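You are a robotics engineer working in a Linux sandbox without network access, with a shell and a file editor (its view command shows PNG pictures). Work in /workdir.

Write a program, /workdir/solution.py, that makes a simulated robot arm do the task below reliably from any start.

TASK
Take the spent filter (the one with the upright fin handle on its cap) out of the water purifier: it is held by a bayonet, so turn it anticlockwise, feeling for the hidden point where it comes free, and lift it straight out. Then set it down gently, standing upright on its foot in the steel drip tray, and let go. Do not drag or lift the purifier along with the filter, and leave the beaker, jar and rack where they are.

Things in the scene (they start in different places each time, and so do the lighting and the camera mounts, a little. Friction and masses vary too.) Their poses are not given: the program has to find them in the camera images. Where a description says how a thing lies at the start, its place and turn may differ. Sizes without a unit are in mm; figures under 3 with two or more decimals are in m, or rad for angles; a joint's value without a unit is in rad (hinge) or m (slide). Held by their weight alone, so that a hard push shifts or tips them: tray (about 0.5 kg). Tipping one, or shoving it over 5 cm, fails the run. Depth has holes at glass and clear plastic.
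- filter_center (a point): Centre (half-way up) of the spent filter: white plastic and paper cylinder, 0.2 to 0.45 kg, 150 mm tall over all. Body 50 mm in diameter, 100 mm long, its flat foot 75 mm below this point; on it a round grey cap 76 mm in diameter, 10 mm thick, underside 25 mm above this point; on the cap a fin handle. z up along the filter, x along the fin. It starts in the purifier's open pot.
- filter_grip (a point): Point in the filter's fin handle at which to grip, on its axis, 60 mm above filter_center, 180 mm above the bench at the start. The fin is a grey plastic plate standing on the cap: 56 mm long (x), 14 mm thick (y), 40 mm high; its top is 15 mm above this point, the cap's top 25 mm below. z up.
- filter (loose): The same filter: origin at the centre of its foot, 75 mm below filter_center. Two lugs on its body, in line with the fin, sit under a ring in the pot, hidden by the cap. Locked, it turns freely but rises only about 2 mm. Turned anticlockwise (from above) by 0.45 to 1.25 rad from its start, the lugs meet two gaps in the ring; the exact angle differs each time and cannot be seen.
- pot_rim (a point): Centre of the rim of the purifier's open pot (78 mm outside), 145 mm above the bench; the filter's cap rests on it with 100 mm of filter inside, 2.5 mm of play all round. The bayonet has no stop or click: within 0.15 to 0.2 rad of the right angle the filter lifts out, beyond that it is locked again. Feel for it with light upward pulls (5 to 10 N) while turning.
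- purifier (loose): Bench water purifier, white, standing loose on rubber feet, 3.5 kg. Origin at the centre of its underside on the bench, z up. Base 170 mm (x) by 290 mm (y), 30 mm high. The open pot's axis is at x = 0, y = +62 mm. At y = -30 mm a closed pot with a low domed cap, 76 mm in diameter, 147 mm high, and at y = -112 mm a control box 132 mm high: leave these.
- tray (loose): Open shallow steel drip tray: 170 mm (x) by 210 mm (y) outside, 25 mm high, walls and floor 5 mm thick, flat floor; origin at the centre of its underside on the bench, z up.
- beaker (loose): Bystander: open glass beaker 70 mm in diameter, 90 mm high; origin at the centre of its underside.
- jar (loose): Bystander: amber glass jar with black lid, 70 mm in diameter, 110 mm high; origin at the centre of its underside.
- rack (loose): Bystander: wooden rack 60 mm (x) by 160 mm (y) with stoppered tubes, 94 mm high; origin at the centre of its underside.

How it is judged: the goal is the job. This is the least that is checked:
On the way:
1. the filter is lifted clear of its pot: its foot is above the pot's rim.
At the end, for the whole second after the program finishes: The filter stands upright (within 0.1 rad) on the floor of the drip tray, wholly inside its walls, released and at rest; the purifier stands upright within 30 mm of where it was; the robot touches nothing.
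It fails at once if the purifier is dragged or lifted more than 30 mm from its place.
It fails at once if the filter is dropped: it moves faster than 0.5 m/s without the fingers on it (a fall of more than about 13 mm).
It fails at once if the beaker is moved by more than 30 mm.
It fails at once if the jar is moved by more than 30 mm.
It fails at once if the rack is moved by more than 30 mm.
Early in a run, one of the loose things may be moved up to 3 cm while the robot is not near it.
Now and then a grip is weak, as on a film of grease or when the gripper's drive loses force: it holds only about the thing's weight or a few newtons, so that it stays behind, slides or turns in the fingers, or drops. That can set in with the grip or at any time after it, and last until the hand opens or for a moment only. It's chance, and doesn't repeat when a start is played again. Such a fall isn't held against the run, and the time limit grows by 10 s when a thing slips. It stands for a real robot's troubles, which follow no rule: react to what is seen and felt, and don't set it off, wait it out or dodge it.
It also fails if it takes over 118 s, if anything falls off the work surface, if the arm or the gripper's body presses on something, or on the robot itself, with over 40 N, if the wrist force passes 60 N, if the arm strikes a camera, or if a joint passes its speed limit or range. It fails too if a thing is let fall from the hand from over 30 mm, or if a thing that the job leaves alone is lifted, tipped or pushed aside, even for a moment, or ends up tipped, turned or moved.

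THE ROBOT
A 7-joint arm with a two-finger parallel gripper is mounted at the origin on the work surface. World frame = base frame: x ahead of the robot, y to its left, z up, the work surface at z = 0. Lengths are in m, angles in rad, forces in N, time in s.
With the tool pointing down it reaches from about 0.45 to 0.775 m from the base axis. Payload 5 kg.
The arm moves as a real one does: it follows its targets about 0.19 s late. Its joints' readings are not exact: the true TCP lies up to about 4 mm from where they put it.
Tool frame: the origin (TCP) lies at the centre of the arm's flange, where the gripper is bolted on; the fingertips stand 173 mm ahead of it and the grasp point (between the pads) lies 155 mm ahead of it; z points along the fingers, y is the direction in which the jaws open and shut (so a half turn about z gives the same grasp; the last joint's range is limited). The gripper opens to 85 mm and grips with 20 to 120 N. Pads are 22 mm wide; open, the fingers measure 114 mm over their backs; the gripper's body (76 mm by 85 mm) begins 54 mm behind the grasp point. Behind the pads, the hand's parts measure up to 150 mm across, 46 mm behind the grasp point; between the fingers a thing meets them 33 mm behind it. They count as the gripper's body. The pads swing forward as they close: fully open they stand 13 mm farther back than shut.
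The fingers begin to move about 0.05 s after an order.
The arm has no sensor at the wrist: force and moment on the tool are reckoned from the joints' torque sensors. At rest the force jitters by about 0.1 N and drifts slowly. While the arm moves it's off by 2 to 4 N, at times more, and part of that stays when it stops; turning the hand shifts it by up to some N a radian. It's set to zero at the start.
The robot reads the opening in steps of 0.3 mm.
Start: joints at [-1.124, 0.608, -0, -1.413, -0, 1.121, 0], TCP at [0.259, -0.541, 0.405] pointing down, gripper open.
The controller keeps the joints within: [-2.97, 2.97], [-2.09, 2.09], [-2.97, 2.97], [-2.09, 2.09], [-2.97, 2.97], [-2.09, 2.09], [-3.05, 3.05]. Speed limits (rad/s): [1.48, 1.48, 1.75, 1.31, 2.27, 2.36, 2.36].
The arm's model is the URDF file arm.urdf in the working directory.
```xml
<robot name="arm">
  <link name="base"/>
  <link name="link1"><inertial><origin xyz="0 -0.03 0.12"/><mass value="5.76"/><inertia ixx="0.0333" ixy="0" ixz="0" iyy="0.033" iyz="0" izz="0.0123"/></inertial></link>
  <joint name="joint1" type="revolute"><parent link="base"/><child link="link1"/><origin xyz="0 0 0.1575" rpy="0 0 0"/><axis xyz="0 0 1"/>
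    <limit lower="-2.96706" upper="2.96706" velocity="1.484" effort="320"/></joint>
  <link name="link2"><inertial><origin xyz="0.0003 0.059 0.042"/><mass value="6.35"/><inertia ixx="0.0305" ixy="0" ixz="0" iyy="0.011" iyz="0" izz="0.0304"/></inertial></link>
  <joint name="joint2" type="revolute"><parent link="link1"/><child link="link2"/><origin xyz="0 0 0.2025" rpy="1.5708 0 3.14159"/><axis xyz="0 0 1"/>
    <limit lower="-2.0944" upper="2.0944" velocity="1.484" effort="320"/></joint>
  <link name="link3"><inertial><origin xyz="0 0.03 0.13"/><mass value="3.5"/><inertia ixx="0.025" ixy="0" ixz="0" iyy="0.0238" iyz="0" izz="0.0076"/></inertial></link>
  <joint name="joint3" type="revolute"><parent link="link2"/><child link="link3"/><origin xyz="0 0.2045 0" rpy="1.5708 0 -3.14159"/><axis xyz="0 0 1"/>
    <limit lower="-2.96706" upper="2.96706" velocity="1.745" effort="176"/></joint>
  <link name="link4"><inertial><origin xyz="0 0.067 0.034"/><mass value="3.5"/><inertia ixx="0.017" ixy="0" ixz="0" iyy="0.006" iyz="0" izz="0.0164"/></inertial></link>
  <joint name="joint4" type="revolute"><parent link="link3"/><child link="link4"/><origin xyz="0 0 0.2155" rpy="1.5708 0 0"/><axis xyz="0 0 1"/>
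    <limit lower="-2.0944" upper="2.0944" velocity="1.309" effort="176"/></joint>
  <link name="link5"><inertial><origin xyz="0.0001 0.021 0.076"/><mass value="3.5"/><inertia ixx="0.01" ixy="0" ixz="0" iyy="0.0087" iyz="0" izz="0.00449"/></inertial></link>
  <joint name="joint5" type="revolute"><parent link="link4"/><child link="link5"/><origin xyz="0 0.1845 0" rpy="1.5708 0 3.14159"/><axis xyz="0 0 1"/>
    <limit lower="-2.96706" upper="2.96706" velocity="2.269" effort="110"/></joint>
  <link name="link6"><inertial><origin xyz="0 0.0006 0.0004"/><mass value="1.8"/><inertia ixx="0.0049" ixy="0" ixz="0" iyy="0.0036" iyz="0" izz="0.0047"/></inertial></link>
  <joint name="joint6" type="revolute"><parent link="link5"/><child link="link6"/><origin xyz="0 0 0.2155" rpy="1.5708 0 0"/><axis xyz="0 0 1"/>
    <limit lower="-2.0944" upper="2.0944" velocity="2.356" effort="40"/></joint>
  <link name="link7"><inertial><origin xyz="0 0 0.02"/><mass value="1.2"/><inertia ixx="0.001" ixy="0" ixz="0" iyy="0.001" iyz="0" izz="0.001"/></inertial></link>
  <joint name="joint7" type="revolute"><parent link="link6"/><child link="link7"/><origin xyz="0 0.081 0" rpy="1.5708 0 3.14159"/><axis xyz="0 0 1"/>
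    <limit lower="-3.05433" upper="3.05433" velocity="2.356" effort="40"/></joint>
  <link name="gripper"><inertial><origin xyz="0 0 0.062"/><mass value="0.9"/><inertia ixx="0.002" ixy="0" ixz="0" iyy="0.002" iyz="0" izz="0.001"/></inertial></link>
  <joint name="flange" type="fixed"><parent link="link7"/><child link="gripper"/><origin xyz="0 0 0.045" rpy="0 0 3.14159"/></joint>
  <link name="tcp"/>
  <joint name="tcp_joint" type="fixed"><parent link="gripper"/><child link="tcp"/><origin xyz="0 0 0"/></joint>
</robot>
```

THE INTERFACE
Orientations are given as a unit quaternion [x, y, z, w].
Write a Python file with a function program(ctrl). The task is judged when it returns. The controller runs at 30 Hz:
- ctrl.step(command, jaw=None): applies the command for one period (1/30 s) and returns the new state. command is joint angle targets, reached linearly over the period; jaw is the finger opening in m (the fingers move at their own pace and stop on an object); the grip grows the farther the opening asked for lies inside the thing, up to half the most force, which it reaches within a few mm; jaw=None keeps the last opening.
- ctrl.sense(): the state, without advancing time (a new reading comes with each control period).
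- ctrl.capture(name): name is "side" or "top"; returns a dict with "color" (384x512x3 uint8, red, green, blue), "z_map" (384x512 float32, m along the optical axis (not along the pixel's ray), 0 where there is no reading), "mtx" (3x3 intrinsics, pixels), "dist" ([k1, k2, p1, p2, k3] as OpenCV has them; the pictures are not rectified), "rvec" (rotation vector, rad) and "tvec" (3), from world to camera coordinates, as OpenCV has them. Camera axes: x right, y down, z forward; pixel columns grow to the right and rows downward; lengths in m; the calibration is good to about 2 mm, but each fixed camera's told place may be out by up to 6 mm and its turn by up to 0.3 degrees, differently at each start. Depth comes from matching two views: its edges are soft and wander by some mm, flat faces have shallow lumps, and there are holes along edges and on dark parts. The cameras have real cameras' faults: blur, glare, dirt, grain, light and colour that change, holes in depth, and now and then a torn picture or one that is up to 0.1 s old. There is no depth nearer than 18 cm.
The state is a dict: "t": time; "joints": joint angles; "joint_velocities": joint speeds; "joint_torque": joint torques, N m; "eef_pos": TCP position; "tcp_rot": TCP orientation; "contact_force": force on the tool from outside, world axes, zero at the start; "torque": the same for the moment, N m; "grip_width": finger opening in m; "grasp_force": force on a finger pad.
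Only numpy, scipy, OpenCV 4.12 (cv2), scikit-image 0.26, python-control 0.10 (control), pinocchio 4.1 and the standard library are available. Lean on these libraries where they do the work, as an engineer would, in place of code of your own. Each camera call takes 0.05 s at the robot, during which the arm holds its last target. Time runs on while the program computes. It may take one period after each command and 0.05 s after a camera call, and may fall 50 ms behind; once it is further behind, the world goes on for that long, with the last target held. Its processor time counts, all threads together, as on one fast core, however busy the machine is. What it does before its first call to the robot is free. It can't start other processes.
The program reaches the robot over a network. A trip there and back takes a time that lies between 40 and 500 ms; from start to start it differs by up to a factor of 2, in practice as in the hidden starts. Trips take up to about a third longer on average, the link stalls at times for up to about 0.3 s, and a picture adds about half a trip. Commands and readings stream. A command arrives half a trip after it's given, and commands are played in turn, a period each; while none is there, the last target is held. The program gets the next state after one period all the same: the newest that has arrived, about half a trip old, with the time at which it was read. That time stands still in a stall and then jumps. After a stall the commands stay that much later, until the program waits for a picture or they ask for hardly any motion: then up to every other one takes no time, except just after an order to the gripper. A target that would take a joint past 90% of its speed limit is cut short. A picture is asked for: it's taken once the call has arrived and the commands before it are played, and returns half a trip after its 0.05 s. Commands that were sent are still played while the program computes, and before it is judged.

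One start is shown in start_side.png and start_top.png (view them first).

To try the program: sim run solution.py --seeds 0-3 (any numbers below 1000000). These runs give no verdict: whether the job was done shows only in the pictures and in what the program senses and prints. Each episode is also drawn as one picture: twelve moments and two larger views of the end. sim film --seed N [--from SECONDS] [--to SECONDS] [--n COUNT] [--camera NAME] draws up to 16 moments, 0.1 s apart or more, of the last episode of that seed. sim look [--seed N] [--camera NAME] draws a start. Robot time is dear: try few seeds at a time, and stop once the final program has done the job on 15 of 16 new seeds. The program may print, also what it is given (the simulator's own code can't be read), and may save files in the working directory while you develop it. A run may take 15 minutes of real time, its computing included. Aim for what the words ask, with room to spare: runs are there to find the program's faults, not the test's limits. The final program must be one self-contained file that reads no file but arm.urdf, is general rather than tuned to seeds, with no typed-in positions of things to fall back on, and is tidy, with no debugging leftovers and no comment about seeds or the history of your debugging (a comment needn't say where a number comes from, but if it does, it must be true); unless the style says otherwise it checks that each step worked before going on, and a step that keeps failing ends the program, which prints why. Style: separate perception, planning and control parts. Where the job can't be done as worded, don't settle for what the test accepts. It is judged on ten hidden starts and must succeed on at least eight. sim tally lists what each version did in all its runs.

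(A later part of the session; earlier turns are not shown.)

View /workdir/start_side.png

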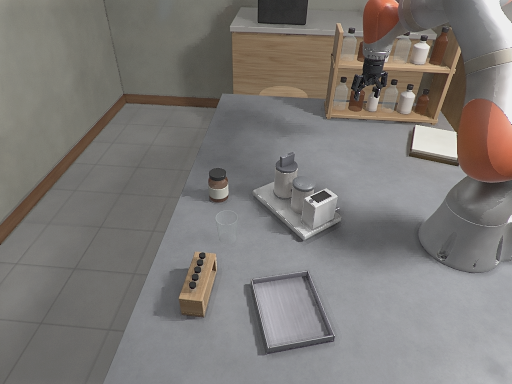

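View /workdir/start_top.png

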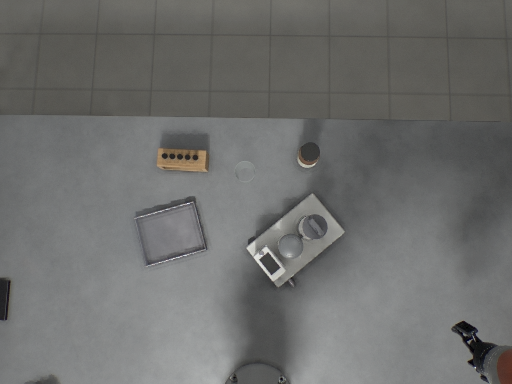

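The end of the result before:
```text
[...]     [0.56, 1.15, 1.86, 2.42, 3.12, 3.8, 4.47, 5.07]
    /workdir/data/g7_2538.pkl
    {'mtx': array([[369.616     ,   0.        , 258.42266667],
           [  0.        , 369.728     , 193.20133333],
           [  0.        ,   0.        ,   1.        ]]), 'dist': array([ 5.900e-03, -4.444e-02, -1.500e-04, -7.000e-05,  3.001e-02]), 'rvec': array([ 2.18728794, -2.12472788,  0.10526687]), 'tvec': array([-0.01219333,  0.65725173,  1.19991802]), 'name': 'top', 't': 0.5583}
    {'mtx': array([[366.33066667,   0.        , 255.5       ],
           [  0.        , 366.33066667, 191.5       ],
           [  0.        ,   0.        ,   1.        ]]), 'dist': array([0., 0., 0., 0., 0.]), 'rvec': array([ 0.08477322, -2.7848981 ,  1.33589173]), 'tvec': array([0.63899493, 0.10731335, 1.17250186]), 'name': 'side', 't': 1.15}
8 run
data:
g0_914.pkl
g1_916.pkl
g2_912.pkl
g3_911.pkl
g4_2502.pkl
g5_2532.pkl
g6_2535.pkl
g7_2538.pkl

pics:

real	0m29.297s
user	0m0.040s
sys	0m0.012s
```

```bash
cd /workdir; cat > dev/vis.py <<'E'
import pickle,glob,cv2,numpy as np
def cloud(c):
    h,w=c['z_map'].shape
    uv=np.stack(np.meshgrid(np.arange(w),np.arange(h)),-1).reshape(-1,1,2).astype(np.float64)
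    n=cv2.undistortPoints(uv,c['mtx'],c['dist']).reshape(h,w,2)
    z=c['z_map']; P=np.dstack([n*z[...,None],z]); R=cv2.Rodrigues(np.array(c['rvec']))[0]
    return (P-c['tvec'])@R
if __name__=='__main__':
  fs=sorted(glob.glob('data/g*.pkl'))
  for ci,nm in enumerate(['top','side']):
    ims=[]
    for f in fs:
        c=pickle.load(open(f,'rb'))[ci]; W=cloud(c)
        d=cv2.applyColorMap(np.clip((W[...,2]+.02)/.23*255,0,255).astype(np.uint8),cv2.COLORMAP_TURBO); d[c['z_map']==0]=0
        sl=np.s_[100:340,90:420] if ci==0 else np.s_[130:370,120:450]
        ims.append(np.hstack([c['color'][...,::-1][sl],d[sl]]))
    cv2.imwrite(f'dev/{nm}.png',cv2.resize(np.vstack([np.hstack(ims[i:i+2]) for i in range(0,8,2)]),None,fx=1.4,fy=1.4))
E
python dev/vis.py
```

View /workdir/dev/top.png

View /workdir/dev/side.png

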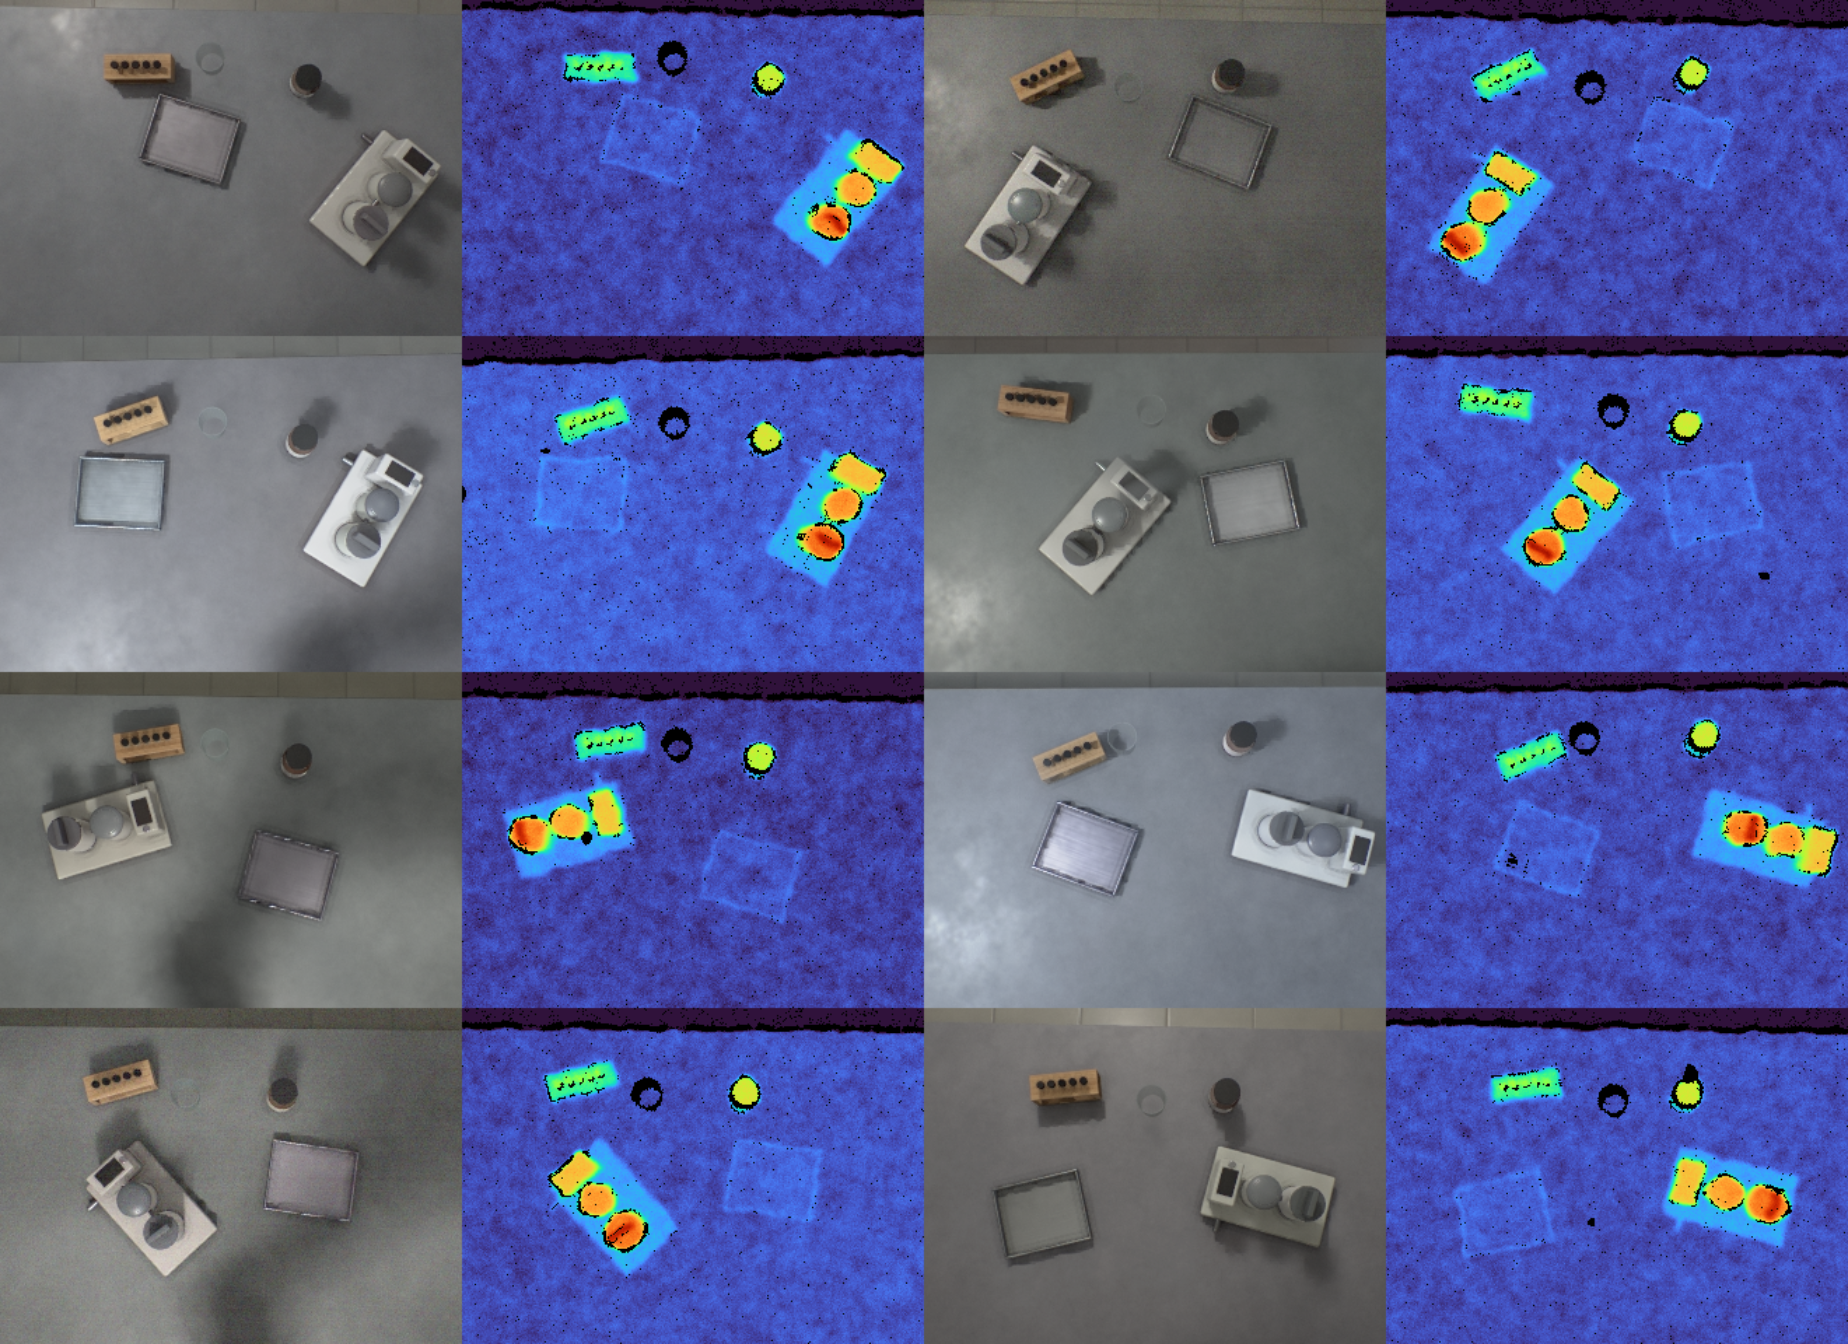

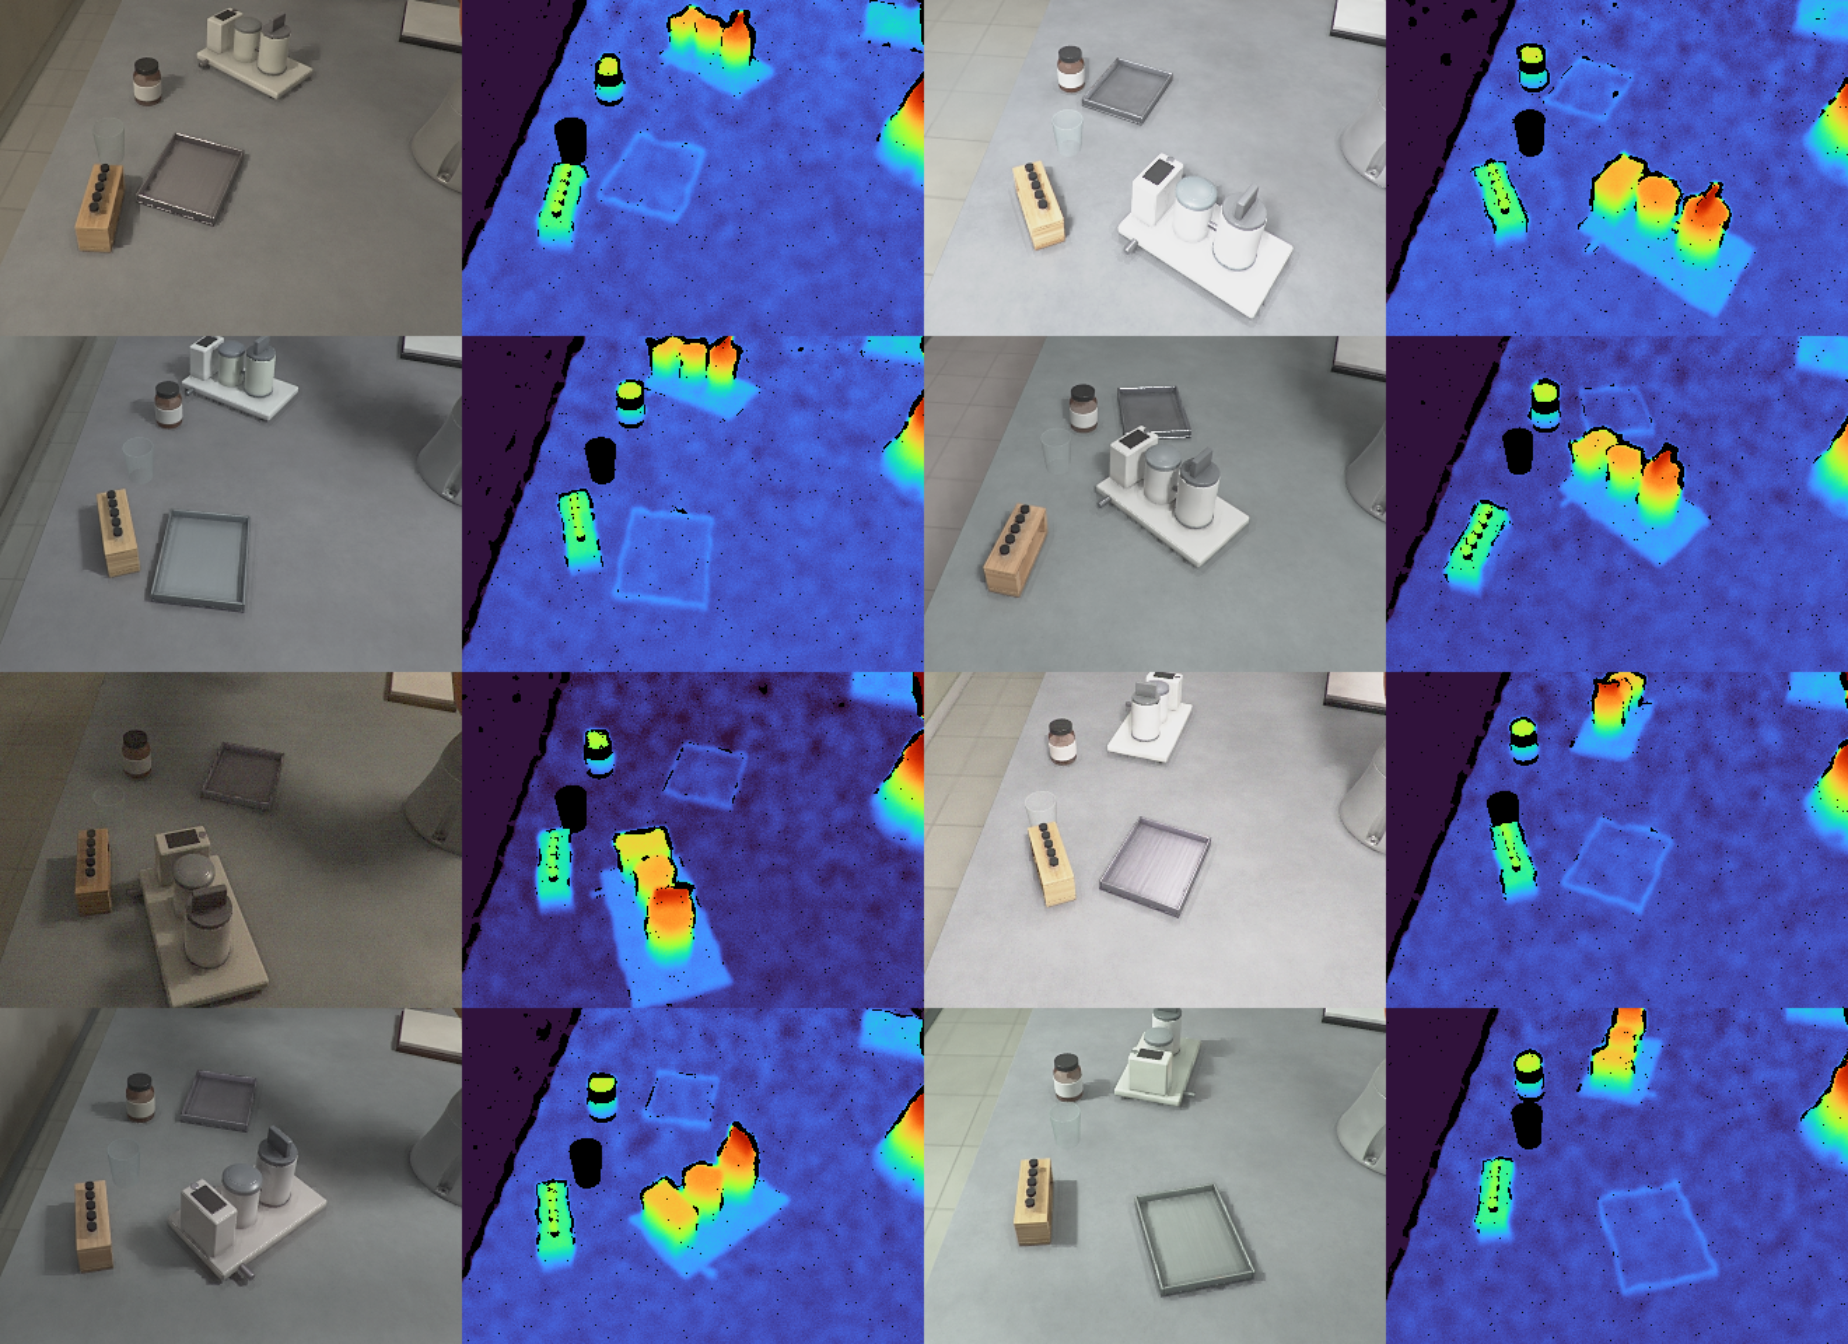

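```bash
cd /workdir; cat > dev/vis2.py <<'E'
import pickle,glob,cv2,numpy as np
from vis import cloud
from scipy import ndimage as ni
rows=[]
for f in sorted(glob.glob('data/g*.pkl')):
    cs=pickle.load(open(f,'rb')); row=[]
    for ci in (0,1):
        Ws=[cloud(c) for c in cs[ci::2]]
        W=Ws[0]; c=cs[ci]
        m=(c['z_map']>0)&(W[...,2]>.165)&(W[...,2]<.22)&(W[...,0]>.3)&(W[...,0]<.8)&(abs(W[...,1])<.5)
        v,u=np.nonzero(m); v=int(np.median(v));u=int(np.median(u))
        tm=(abs(W[...,2])<.012)&(W[...,0]>.3)&(W[...,0]<.8)&(abs(W[...,1])<.5)&np.all([k['z_map']>0 for k in cs[ci::2]],0)
        Z=np.array([w[...,2] for w in Ws])
        A=np.c_[W[tm][:,:2]-[.55,0],np.ones(tm.sum())]; p=np.linalg.lstsq(A,Z.mean(0)[tm],rcond=None)[0]
        print(f,ci,np.median(W[m],0).round(4),'sd1 %.4f sdmean %.4f'%((Z[0][tm]-A@p).std(),(Z.mean(0)[tm]-A@p).std()),p.round(4),[round(float(z[tm].mean()),4) for z in Z], 'max',np.sort(W[m][:,2])[-5].round(3))
        sl=np.s_[v-22:v+22,u-22:u+22]
        col=np.mean([k['color'] for k in cs[ci::2]],0)[sl][...,::-1]; col=(col-col.min())/(col.max()-col.min())*255
        row.append(cv2.resize(col.astype(np.uint8),(220,220),interpolation=cv2.INTER_CUBIC))
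        for k in (0,1,2):
            d=cv2.applyColorMap(np.clip((Ws[k][...,2]-.12)/.085*255,0,255).astype(np.uint8),cv2.COLORMAP_TURBO); d[cs[ci::2][k]['z_map']==0]=0
            row.append(cv2.resize(d[sl],(220,220),interpolation=cv2.INTER_NEAREST))
    rows.append(np.hstack(row))
cv2.imwrite('dev/z.png',np.vstack(rows))
E
PYTHONPATH=dev python dev/vis2.py
```

View /workdir/dev/z.png

```text
Traceback (most recent call last):
  File "/workdir/dev/vis2.py", line 1, in <module>
    import pickle,glob,cv2,numpy as np
ModuleNotFoundError: No module named 'cv2'
```

```text
The path /workdir/dev/z.png does not exist. Please provide a valid path.
```

```bash
cd /workdir; echo $PYTHONPATH; python dev/vis2.py
```

View /workdir/dev/z.png

```text
data/g0_914.pkl 0 [ 0.4421 -0.2883  0.1805] sd1 0.0041 sdmean 0.0031 [ 0.0031 -0.0024 -0.0019] [-0.0019, -0.002, -0.002, -0.0021] max 0.195
data/g0_914.pkl 1 [ 0.4393 -0.2778  0.1793] sd1 0.0029 sdmean 0.0024 [ 0.0021 -0.0053  0.0037] [0.0025, 0.0025, 0.0026, 0.0026] max 0.192
data/g1_916.pkl 0 [0.4088 0.3269 0.1827] sd1 0.0040 sdmean 0.0031 [ 0.0054 -0.0001 -0.0015] [-0.0015, -0.0014, -0.0016, -0.0016] max 0.197
data/g1_916.pkl 1 [0.4165 0.3468 0.1828] sd1 0.0030 sdmean 0.0026 [0.0052 0.0013 0.0029] [0.0031, 0.0031, 0.0031, 0.0031] max 0.194
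data/g2_912.pkl 0 [ 0.4784 -0.2706  0.1809] sd1 0.0036 sdmean 0.0027 [-0.0006  0.0051  0.0043] [0.0042, 0.0045, 0.0045, 0.0044] max 0.196
data/g2_912.pkl 1 [ 0.4817 -0.2706  0.1744] sd1 0.0029 sdmean 0.0025 [ 0.0008 -0.0011  0.0031] [0.0029, 0.0027, 0.0027, 0.0029] max 0.185
data/g3_911.pkl 0 [0.476  0.1501 0.1836] sd1 0.0038 sdmean 0.0029 [0.0002 0.0005 0.0017] [0.0017, 0.0017, 0.0016, 0.0016] max 0.198
data/g3_911.pkl 1 [0.4783 0.1619 0.1793] sd1 0.0030 sdmean 0.0026 [-0.0031  0.0002 -0.0012] [-0.0011, -0.0011, -0.001, -0.0012] max 0.19
data/g4_2502.pkl 0 [0.5804 0.3788 0.1798] sd1 0.0042 sdmean 0.0034 [-0.0024  0.0007 -0.0036] [-0.0036, -0.0037, -0.0036, -0.0036] max 0.19
data/g4_2502.pkl 1 [0.5841 0.3819 0.1782] sd1 0.0037 sdmean 0.0037 [ 0.0002 -0.0005 -0.008 ] [-0.0078, -0.0081, -0.0081, -0.0082] max 0.187
data/g5_2532.pkl 0 [ 0.5746 -0.2853  0.1821] sd1 0.0041 sdmean 0.0031 [ 0.0013  0.0011 -0.001 ] [-0.0011, -0.001, -0.0009, -0.0011] max 0.193
data/g5_2532.pkl 1 [ 0.5794 -0.2849  0.177 ] sd1 0.0033 sdmean 0.0030 [ 0.001   0.0023 -0.0017] [-0.0013, -0.0012, -0.0014, -0.0013] max 0.185
data/g6_2535.pkl 0 [0.4567 0.138  0.1817] sd1 0.0039 sdmean 0.0030 [ 0.0001 -0.0051  0.0005] [0.0005, 0.0008, 0.0008, 0.0006] max 0.192
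data/g6_2535.pkl 1 [0.4547 0.1536 0.1823] sd1 0.0030 sdmean 0.0026 [ 0.0043 -0.0017  0.001 ] [0.0008, 0.0007, 0.0008, 0.0007] max 0.195
data/g7_2538.pkl 0 [ 0.5102 -0.3114  0.1801] sd1 0.0039 sdmean 0.0030 [0.0019 0.0009 0.0003] [0.0003, 0.0003, 0.0004, 0.0002] max 0.191
data/g7_2538.pkl 1 [ 0.5146 -0.3062  0.1771] sd1 0.0034 sdmean 0.0031 [-0.0014  0.0008 -0.0017] [-0.0017, -0.0015, -0.0014, -0.0016] max 0.187
```

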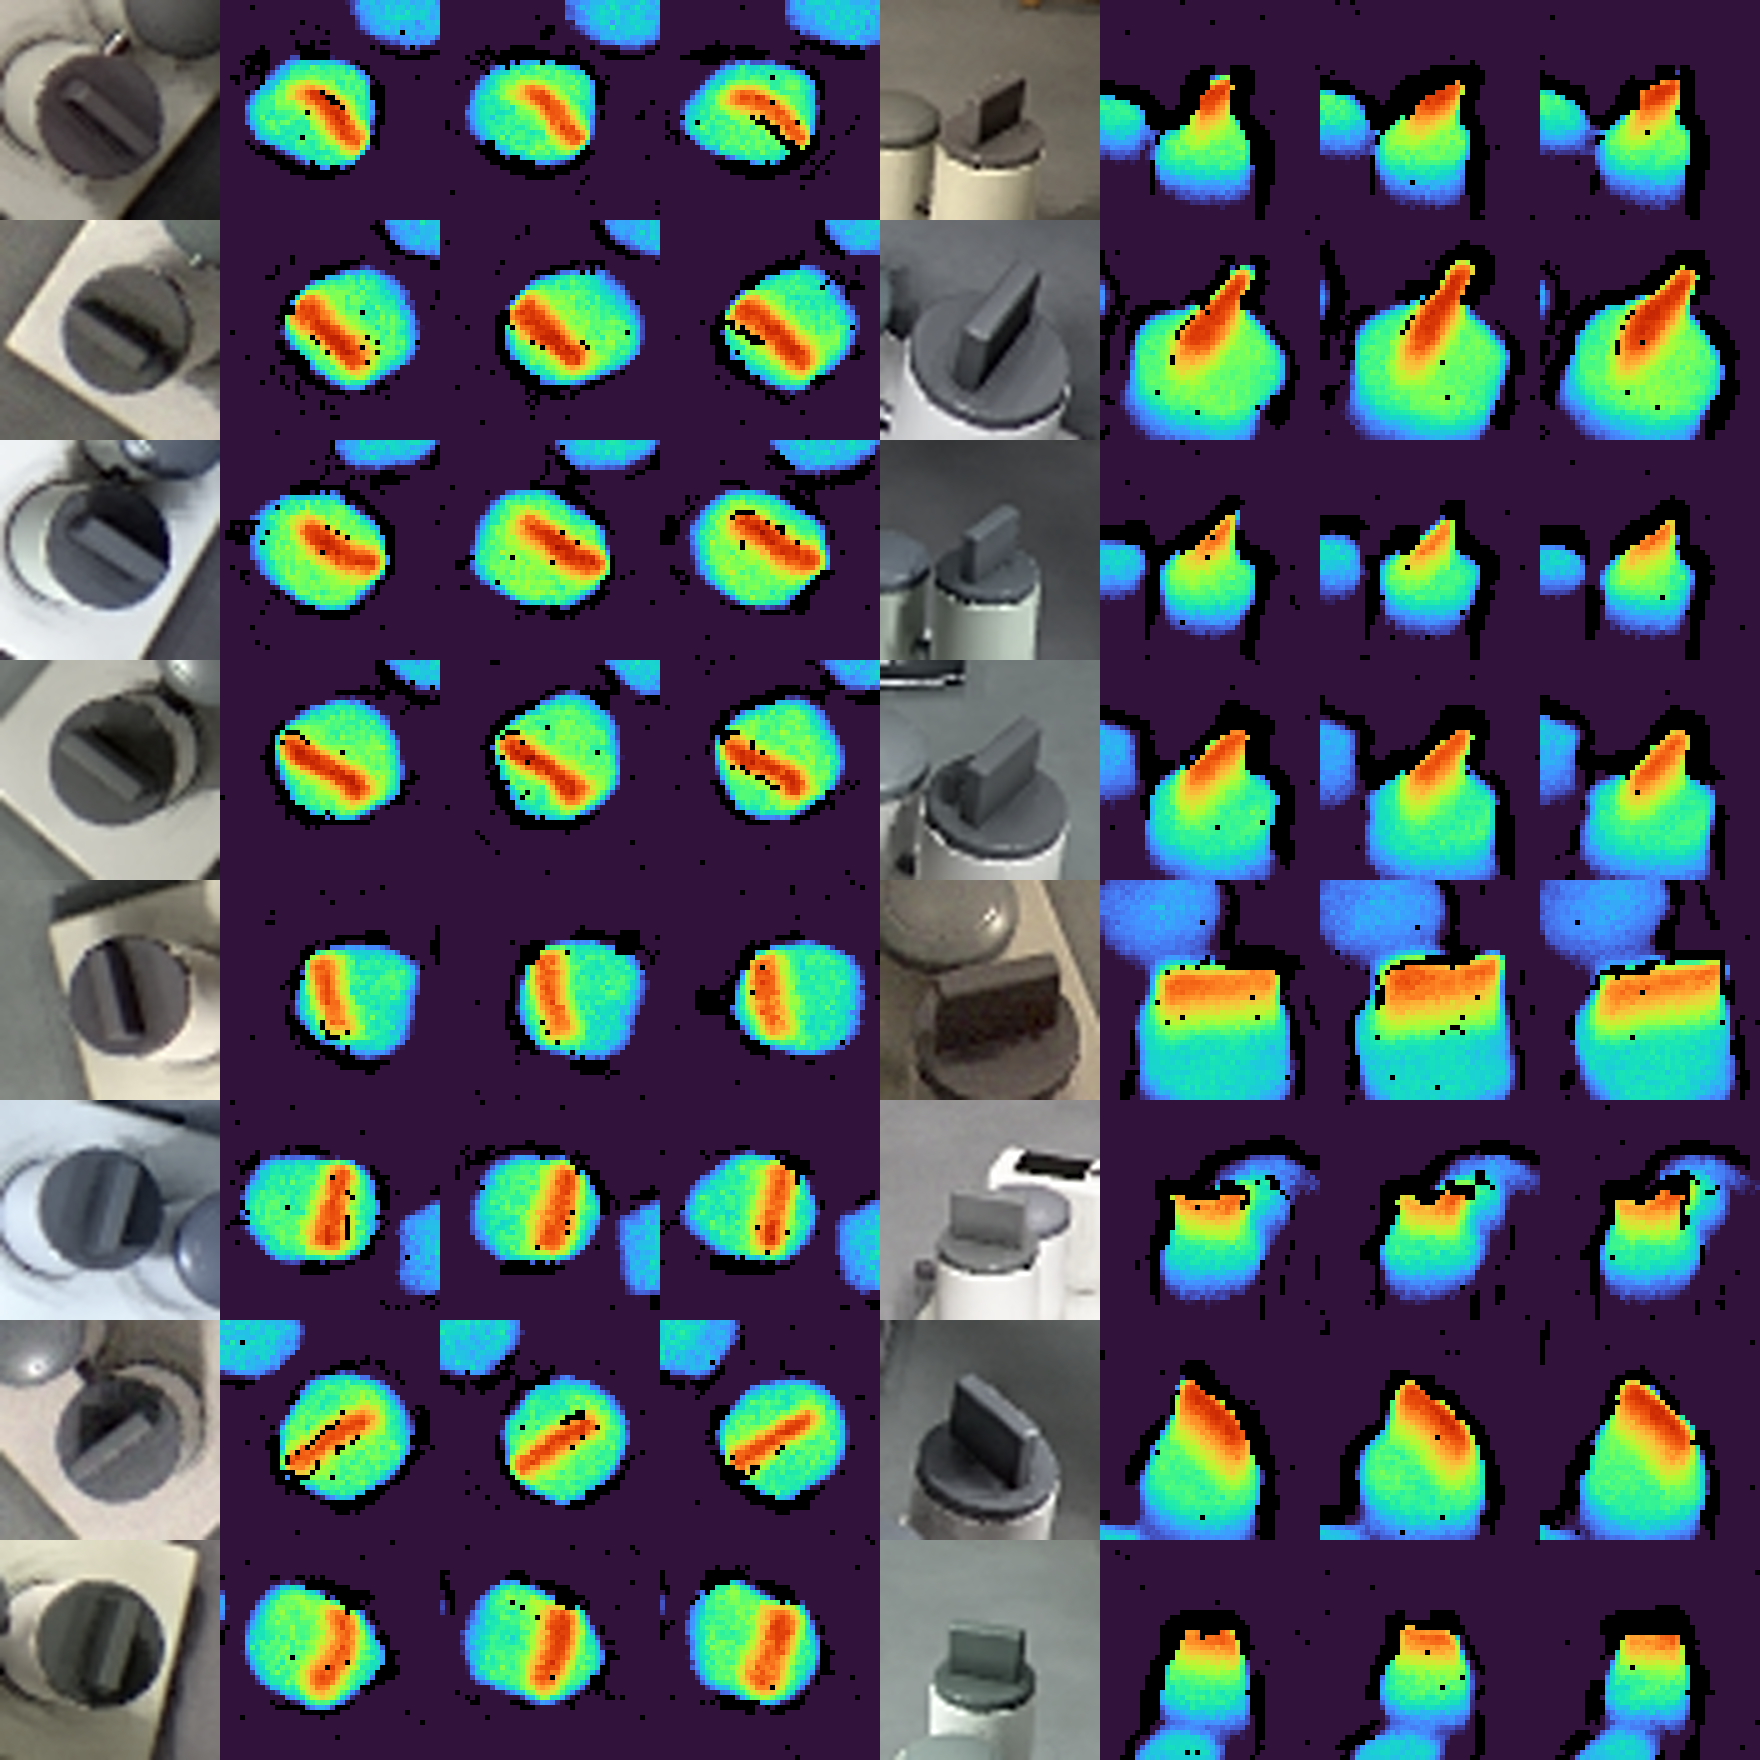

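```bash
cd /workdir; cat > dev/perc.py <<'E'
import cv2
import numpy as np
from scipy import ndimage, optimize
from scipy.spatial.transform import Rotation

FILTER_HEIGHT, BODY_RADIUS, BODY_LENGTH = 0.150, 0.025, 0.100
CAP_RADIUS, CAP_TOP = 0.038, 0.110
FIN_LENGTH, FIN_THICKNESS = 0.056, 0.014
SEATED_FOOT = 0.045
TRAY_SIZE, TRAY_HEIGHT, TRAY_WALL = np.array([0.170, 0.210]), 0.025, 0.005

CELL = 0.004
MAP_ORIGIN = np.array([0.10, -0.70])
MAP_SHAPE = (215, 350)

def rot2(a):
    return np.array([[np.cos(a), -np.sin(a)], [np.sin(a), np.cos(a)]])

class View:
    _rays = {}
    def __init__(self, name, frames, level=True):
        f = frames[0]
        self.name=name
        self.mtx, self.dist = np.asarray(f["mtx"], float), np.asarray(f["dist"], float)
        self.rot = Rotation.from_rotvec(np.array(f["rvec"],float).ravel()).as_matrix().T
        self.eye = -self.rot @ np.ravel(f["tvec"])
        self.color = np.median([k["color"] for k in frames], axis=0).astype(np.float32)
        depths=np.array([k["z_map"] for k in frames])
        n=(depths>0).sum(0)
        depth=depths.sum(0)/np.maximum(n,1)
        h,w=depth.shape
        if name not in View._rays:
            uv = np.stack(np.meshgrid(np.arange(w), np.arange(h)), -1).reshape(-1, 1, 2).astype(float)
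            View._rays[name] = np.c_[cv2.undistortPoints(uv, self.mtx, self.dist)[:, 0], np.ones(h * w)]
        ok=n.ravel()>0
        local=View._rays[name][ok]*depth.ravel()[ok,None]
        if level: self._level(local[::7])
        p=local@self.rot.T+self.eye
        ij=(p[:,:2]-MAP_ORIGIN)/CELL
        self.points=p[np.all((ij>=0)&(ij<np.array(MAP_SHAPE)-1),1)&(p[:,2]>-0.03)]
    def _level(self, local):
        p=local@self.rot.T+self.eye
        p=p[(abs(p[:,2])<0.02)&(p[:,0]>0.1)&(p[:,0]<0.9)&(abs(p[:,1])<0.7)]
        A=np.c_[p[:,:2]-self.eye[:2],np.ones(len(p))]
        keep=np.ones(len(p),bool)
        for tol in (0.010,0.007,0.007,0.007):
            c=np.linalg.lstsq(A[keep],p[keep,2],rcond=None)[0]
            keep=abs(A@c-p[:,2])<tol
        self.rot=Rotation.from_rotvec([-c[1],c[0],0]).as_matrix()@self.rot
        self.eye=self.eye-[0,0,c[2]]
        self.c=c
    def project(self,p):
        local=(p.reshape(-1,3)-self.eye)@self.rot
        uv=cv2.projectPoints(local,np.zeros(3),np.zeros(3),self.mtx,self.dist)[0]
        return uv.reshape(p.shape[:-1]+(2,))

def filter_edges(eye):
    """eye in filter frame"""
    a=np.linspace(0,2*np.pi,40,endpoint=False)
    ring=np.c_[np.cos(a),np.sin(a),0*a]; tang=np.c_[-np.sin(a),np.cos(a),0*a]
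    front=ring[:,:2]@eye[:2]>0.25*np.linalg.norm(eye)
    P=[ring*CAP_RADIUS+[0,0,CAP_TOP],ring[front]*CAP_RADIUS+[0,0,BODY_LENGTH]]; T=[tang,tang[front]]
    lo=np.array([-FIN_LENGTH/2,-FIN_THICKNESS/2,CAP_TOP]); hi=np.array([FIN_LENGTH/2,FIN_THICKNESS/2,FILTER_HEIGHT])
    for ax,n in enumerate((12,3,6)):
        if ax==2 and np.hypot(*eye[:2])<0.5*eye[2]: continue
        b,c=[k for k in range(3) if k!=ax]
        for vb in (lo[b],hi[b]):
            for vc in (lo[c],hi[c]):
                p=np.zeros((n,3)); p[:,ax]=lo[ax]+(np.arange(n)+.5)/n*(hi[ax]-lo[ax]); p[:,b]=vb;p[:,c]=vc
                P.append(p);T.append(np.tile(np.eye(3)[ax],(n,1)))
    P,T=np.vstack(P),np.vstack(T)
    d=eye-P
    t0,t1=(lo+1e-4-P)/d,(hi-1e-4-P)/d
    enter,leave=np.minimum(t0,t1).max(1),np.maximum(t0,t1).min(1)
    vis=~((enter<leave)&(leave>0))
    return P[vis],T[vis]

def edge_scores(view,xy,z,yaws,shifts):
    img=np.log(view.color.mean(2)+10)
    gx,gy=cv2.Sobel(img,cv2.CV_32F,1,0)/8,cv2.Sobel(img,cv2.CV_32F,0,1)/8
    o=np.r_[xy,z]; top=o+[0,0,CAP_TOP]
    J=(view.project(top+np.eye(3)[:2]*1e-3)-view.project(top))/1e-3
    out=[]
    for yaw in yaws:
        R=Rotation.from_euler('z',yaw).as_matrix()
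        P,T=filter_edges((view.eye-o)@R)
        uv=view.project(P@R.T+o); t=view.project((P+T*1e-3)@R.T+o)-uv
        t/=np.linalg.norm(t,axis=1,keepdims=True)
        at=(uv[None]+(shifts@J)[:,None]).astype(np.float32)
        x,y=(cv2.remap(g,at,None,cv2.INTER_CUBIC) for g in (gx,gy))
        across=abs(x*t[:,1]-y*t[:,0]); along=abs(x*t[:,0]+y*t[:,1])
        out.append(np.sqrt(np.maximum(across-0.5*along,0)).mean(1))
    return np.array(out)

def coarse(view):
    p=view.points; r=np.hypot(p[:,0],p[:,1])
    p=p[(p[:,2]>.172)&(p[:,2]<.205)&(r>.35)]
    c=np.median(p[:,:2],0); p=p[np.linalg.norm(p[:,:2]-c,axis=1)<.045]
    w,v=np.linalg.eigh(np.cov(p[:,:2].T))
    return p[:,:2].mean(0),np.arctan2(v[1,1],v[0,1])

def height_map(points):
    ij=np.round((points[:,:2]-MAP_ORIGIN)/CELL).astype(int)
    k=np.ravel_multi_index(ij.T,MAP_SHAPE); n=np.prod(MAP_SHAPE)
    cnt=np.bincount(k,minlength=n).reshape(MAP_SHAPE).astype(np.float32)
    s=np.bincount(k,np.clip(points[:,2],-.01,.04),n).reshape(MAP_SHAPE).astype(np.float32)
    s,cnt=cv2.GaussianBlur(s,(0,0),.8),cv2.GaussianBlur(cnt,(0,0),.8)
    return s/np.maximum(cnt,1e-3),cnt>0.05

def find_tray(views):
    h,seen=height_map(np.vstack([v.points for v in views]))
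    tall=ndimage.binary_dilation(h>0.024,iterations=2)
    ridge=np.where(seen&~tall,np.clip(h-cv2.GaussianBlur(np.where(tall,0,h),(0,0),3.5),-.004,.004),0).astype(np.float32)
    ridge-=0.002*tall
    best=(-1,)
    g=np.stack(np.meshgrid(*[np.arange(-36,37)*CELL]*2,indexing='ij'),-1)
    allb=np.full(h.shape,-1.)
    for yaw in np.arange(0,np.pi,np.pi/45):
        d=(abs(g@rot2(yaw))-(TRAY_SIZE-TRAY_WALL)/2).max(-1)
        k=np.exp(-.5*(d/0.004)**2).astype(np.float32); k/=k.sum()
        s=cv2.filter2D(ridge,-1,k,borderType=cv2.BORDER_CONSTANT)
        allb=np.maximum(allb,s)
        ij=np.unravel_index(s.argmax(),s.shape)
        if s[ij]>best[0]: best=(s[ij],MAP_ORIGIN+np.array(ij)*CELL,yaw,ij)
    i,j=best[3]; allb[max(i-55,0):i+55,max(j-55,0):j+55]=0
    return best[:3]+(allb.max(),),ridge
E
cat > dev/t1.py <<'E'
import pickle,glob,time
from perc import *
ims=[]
for f in sorted(glob.glob('data/g*.pkl')):
    cs=pickle.load(open(f,'rb')); print(f); row=[]
    for lev in (False,True):
        t0=time.time()
        vs=[View(n,cs[i::2][:2],lev) for i,n in enumerate(('top','side'))]; t1=time.time()
        xy,yaw=coarse(vs[0]); res=[]
        g=np.arange(-.016,.0161,.001); sh=np.stack(np.meshgrid(g,g),-1).reshape(-1,2); yaws=yaw+np.arange(-.4,.41,.025)
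        for v in vs:
            S=edge_scores(v,xy,.045,yaws,sh); i,j=np.unravel_index(S.argmax(),S.shape)
            res.append(np.r_[xy+sh[j],yaws[i],S.max(),S.mean()])
            if lev:
                R=Rotation.from_euler('z',yaws[i]).as_matrix();o=np.r_[xy+sh[j],.045]
                uv=v.project(filter_edges((v.eye-o)@R)[0]@R.T+o); u0,v0=(uv.mean(0)-24).astype(int)
                c=v.color[v0:v0+48,u0:u0+48,::-1]; c=cv2.resize(((c-c.min())/np.ptp(c)*255).astype(np.uint8),(288,288),interpolation=cv2.INTER_CUBIC)
                for p in uv: cv2.circle(c,tuple(((p-[u0,v0]+.5)*6).astype(int)),1,(0,0,255),-1)
                row.append(c)
        print(lev,'coarse',xy.round(4),round(yaw,2),'top',res[0].round(3),'side-top',((res[1]-res[0])[:3]*1000).round(0),res[1][3:].round(3),'%.2f %.2f'%(t1-t0,time.time()-t1))
    for sub in ([vs[0]],[vs[1]],vs):
        t0=time.time();b,r=find_tray(sub); print('  tray',b,round(time.time()-t0,2))
    row.append(cv2.cvtColor(cv2.resize(np.clip(r/.008*255+128,0,255).astype(np.uint8)[::-1,::-1],(400,288)),cv2.COLOR_GRAY2BGR))
    ims.append(np.hstack(row))
print([v.eye for v in vs])
cv2.imwrite('dev/z.png',np.vstack([np.hstack(ims[i:i+2]) for i in range(0,8,2)]))
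E
python dev/t1.py
```

View /workdir/dev/z.png

```text
data/g0_914.pkl
False coarse [ 0.4423 -0.2888] -2.37 top [ 0.438 -0.289 -2.295  0.303  0.165] side-top [-1. -1. 75.] [0.31  0.179] 0.24 0.44
True coarse [ 0.4425 -0.2851] 0.79 top [ 0.438 -0.285  0.837  0.304  0.165] side-top [  0.   8. 100.] [0.307 0.161] 0.14 0.44
  tray (np.float32(0.00293652), array([0.62 , 0.128]), np.float64(2.8623399732707004), np.float64(0.0007910735439509153)) 1.14
  tray (np.float32(0.0033773775), array([0.62 , 0.124]), np.float64(2.8623399732707004), np.float64(0.0007456697057932615)) 1.14
  tray (np.float32(0.003276), array([0.62 , 0.128]), np.float64(2.8623399732707004), np.float64(0.0008248663507401943)) 1.14
data/g1_916.pkl
False coarse [0.4098 0.3275] 0.86 top [0.408 0.326 1.062 0.381 0.193] side-top [  3.   8. -50.] [0.3   0.133] 0.17 0.45
True coarse [0.4052 0.3266] 0.85 top [0.403 0.327 1.053 0.382 0.193] side-top [  6.   8. -50.] [0.295 0.129] 0.19 0.46
  tray (np.float32(0.0030165073), array([ 0.64 , -0.168]), np.float64(2.792526803190927), np.float64(0.0008990426431410015)) 1.13
  tray (np.float32(0.003253981), array([ 0.644, -0.164]), np.float64(2.792526803190927), np.float64(0.0006733753834851086)) 1.13
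  tray (np.float32(0.0031524403), array([ 0.64 , -0.168]), np.float64(2.792526803190927), np.float64(0.0007539514335803688)) 1.14
data/g2_912.pkl
False coarse [ 0.4805 -0.273 ] 1.01 top [ 0.479 -0.274  0.987  0.358  0.17 ] side-top [  3.  -7. -50.] [0.297 0.169] 0.07 0.44
True coarse [ 0.4818 -0.2785] 1.0 top [ 0.482 -0.278  1.     0.352  0.17 ] side-top [   2.    3. -100.] [0.298 0.167] 0.10 0.46
  tray (np.float32(0.002878007), array([0.604, 0.276]), np.float64(3.07177948351002), np.float64(0.0010166883002966642)) 1.16
  tray (np.float32(0.003444941), array([0.608, 0.272]), np.float64(3.07177948351002), np.float64(0.000702535267919302)) 1.15
  tray (np.float32(0.0031653924), array([0.608, 0.276]), np.float64(3.07177948351002), np.float64(0.0009594964794814587)) 1.14
data/g3_911.pkl
False coarse [0.4773 0.1516] 0.98 top [0.479 0.154 0.956 0.372 0.192] side-top [-5.  2.  0.] [0.292 0.15 ] 0.07 0.43
True coarse [0.4774 0.15  ] 0.97 top [0.479 0.152 0.946 0.372 0.192] side-top [ -3.   1. -25.] [0.292 0.152] 0.13 0.43
  tray (np.float32(0.0029650659), array([ 0.58 , -0.236]), np.float64(0.20943951023931956), np.float64(0.0009124632342718542)) 1.13
  tray (np.float32(0.0024828615), array([ 0.572, -0.24 ]), np.float64(0.20943951023931956), np.float64(0.0008457938092760742)) 1.11
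  tray (np.float32(0.0029017013), array([ 0.576, -0.236]), np.float64(0.20943951023931956), np.float64(0.0008580090361647308)) 1.13
data/g4_2502.pkl
False coarse [0.5791 0.3793] -2.89 top [ 0.58   0.378 -2.835  0.369  0.183] side-top [   3.    3. -100.] [0.385 0.183] 0.07 0.40
True coarse [0.5814 0.38  ] -2.87 top [ 0.582  0.38  -2.85   0.374  0.184] side-top [  1.  -6. -25.] [0.389 0.185] 0.08 0.43
  tray (np.float32(0.0027152167), array([ 0.496, -0.128]), np.float64(2.8623399732707004), np.float64(0.0009540818864479661)) 1.18
  tray (np.float32(0.0033491564), array([ 0.5  , -0.144]), np.float64(2.8623399732707004), np.float64(0.0006944729248061776)) 1.14
  tray (np.float32(0.002397329), array([ 0.496, -0.132]), np.float64(2.8623399732707004), np.float64(0.0007647766033187509)) 1.13
data/g5_2532.pkl
False coarse [ 0.5773 -0.2876] 2.86 top [ 0.579 -0.287  2.857  0.364  0.172] side-top [  3.   2. -25.] [0.281 0.175] 0.07 0.42
True coarse [ 0.5769 -0.2887] 2.84 top [ 0.579 -0.288  2.841  0.364  0.172] side-top [ 3. -3.  0.] [0.282 0.178] 0.08 0.43
  tray (np.float32(0.0030493774), array([0.544, 0.168]), np.float64(2.792526803190927), np.float64(0.000980276265181601)) 1.11
  tray (np.float32(0.0034941263), array([0.544, 0.156]), np.float64(2.792526803190927), np.float64(0.0008905971772037446)) 1.13
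  tray (np.float32(0.0030699603), array([0.544, 0.16 ]), np.float64(2.792526803190927), np.float64(0.0009394114604219794)) 1.12
data/g6_2535.pkl
False coarse [0.4526 0.1387] 2.19 top [0.452 0.139 2.14  0.369 0.182] side-top [ 1.  6. 50.] [0.409 0.191] 0.07 0.42
True coarse [0.4523 0.143 ] 2.18 top [0.451 0.144 2.132 0.368 0.183] side-top [-1.  1. 50.] [0.407 0.196] 0.10 0.46
  tray (np.float32(0.0029414466), array([ 0.568, -0.2  ]), np.float64(3.001966313430247), np.float64(0.0008393636089749634)) 1.14
  tray (np.float32(0.003012702), array([ 0.568, -0.204]), np.float64(3.001966313430247), np.float64(0.0007387813529931009)) 1.14
  tray (np.float32(0.0031264808), array([ 0.568, -0.2  ]), np.float64(3.001966313430247), np.float64(0.0008114280644804239)) 1.14
data/g7_2538.pkl
False coarse [ 0.5117 -0.3118] 2.87 top [ 0.515 -0.311  2.874  0.384  0.192] side-top [  4.   3. 175.] [0.356 0.184] 0.07 0.45
True coarse [ 0.5082 -0.3112] 2.86 top [ 0.511 -0.31   2.857  0.384  0.192] side-top [ 7. -3. 75.] [0.358 0.179] 0.12 0.46
  tray (np.float32(0.0026894878), array([0.468, 0.288]), np.float64(0.2792526803190927), np.float64(0.0009366830927319825)) 1.15
  tray (np.float32(0.0034685181), array([0.472, 0.284]), np.float64(0.2792526803190927), np.float64(0.0007180577958934009)) 1.14
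  tray (np.float32(0.0032307524), array([0.472, 0.284]), np.float64(0.2792526803190927), np.float64(0.0007588238222524524)) 1.14
[array([ 0.51850504, -0.01385894,  1.26636492]), array([0.55768106, 0.8902924 , 0.83332241])]
```

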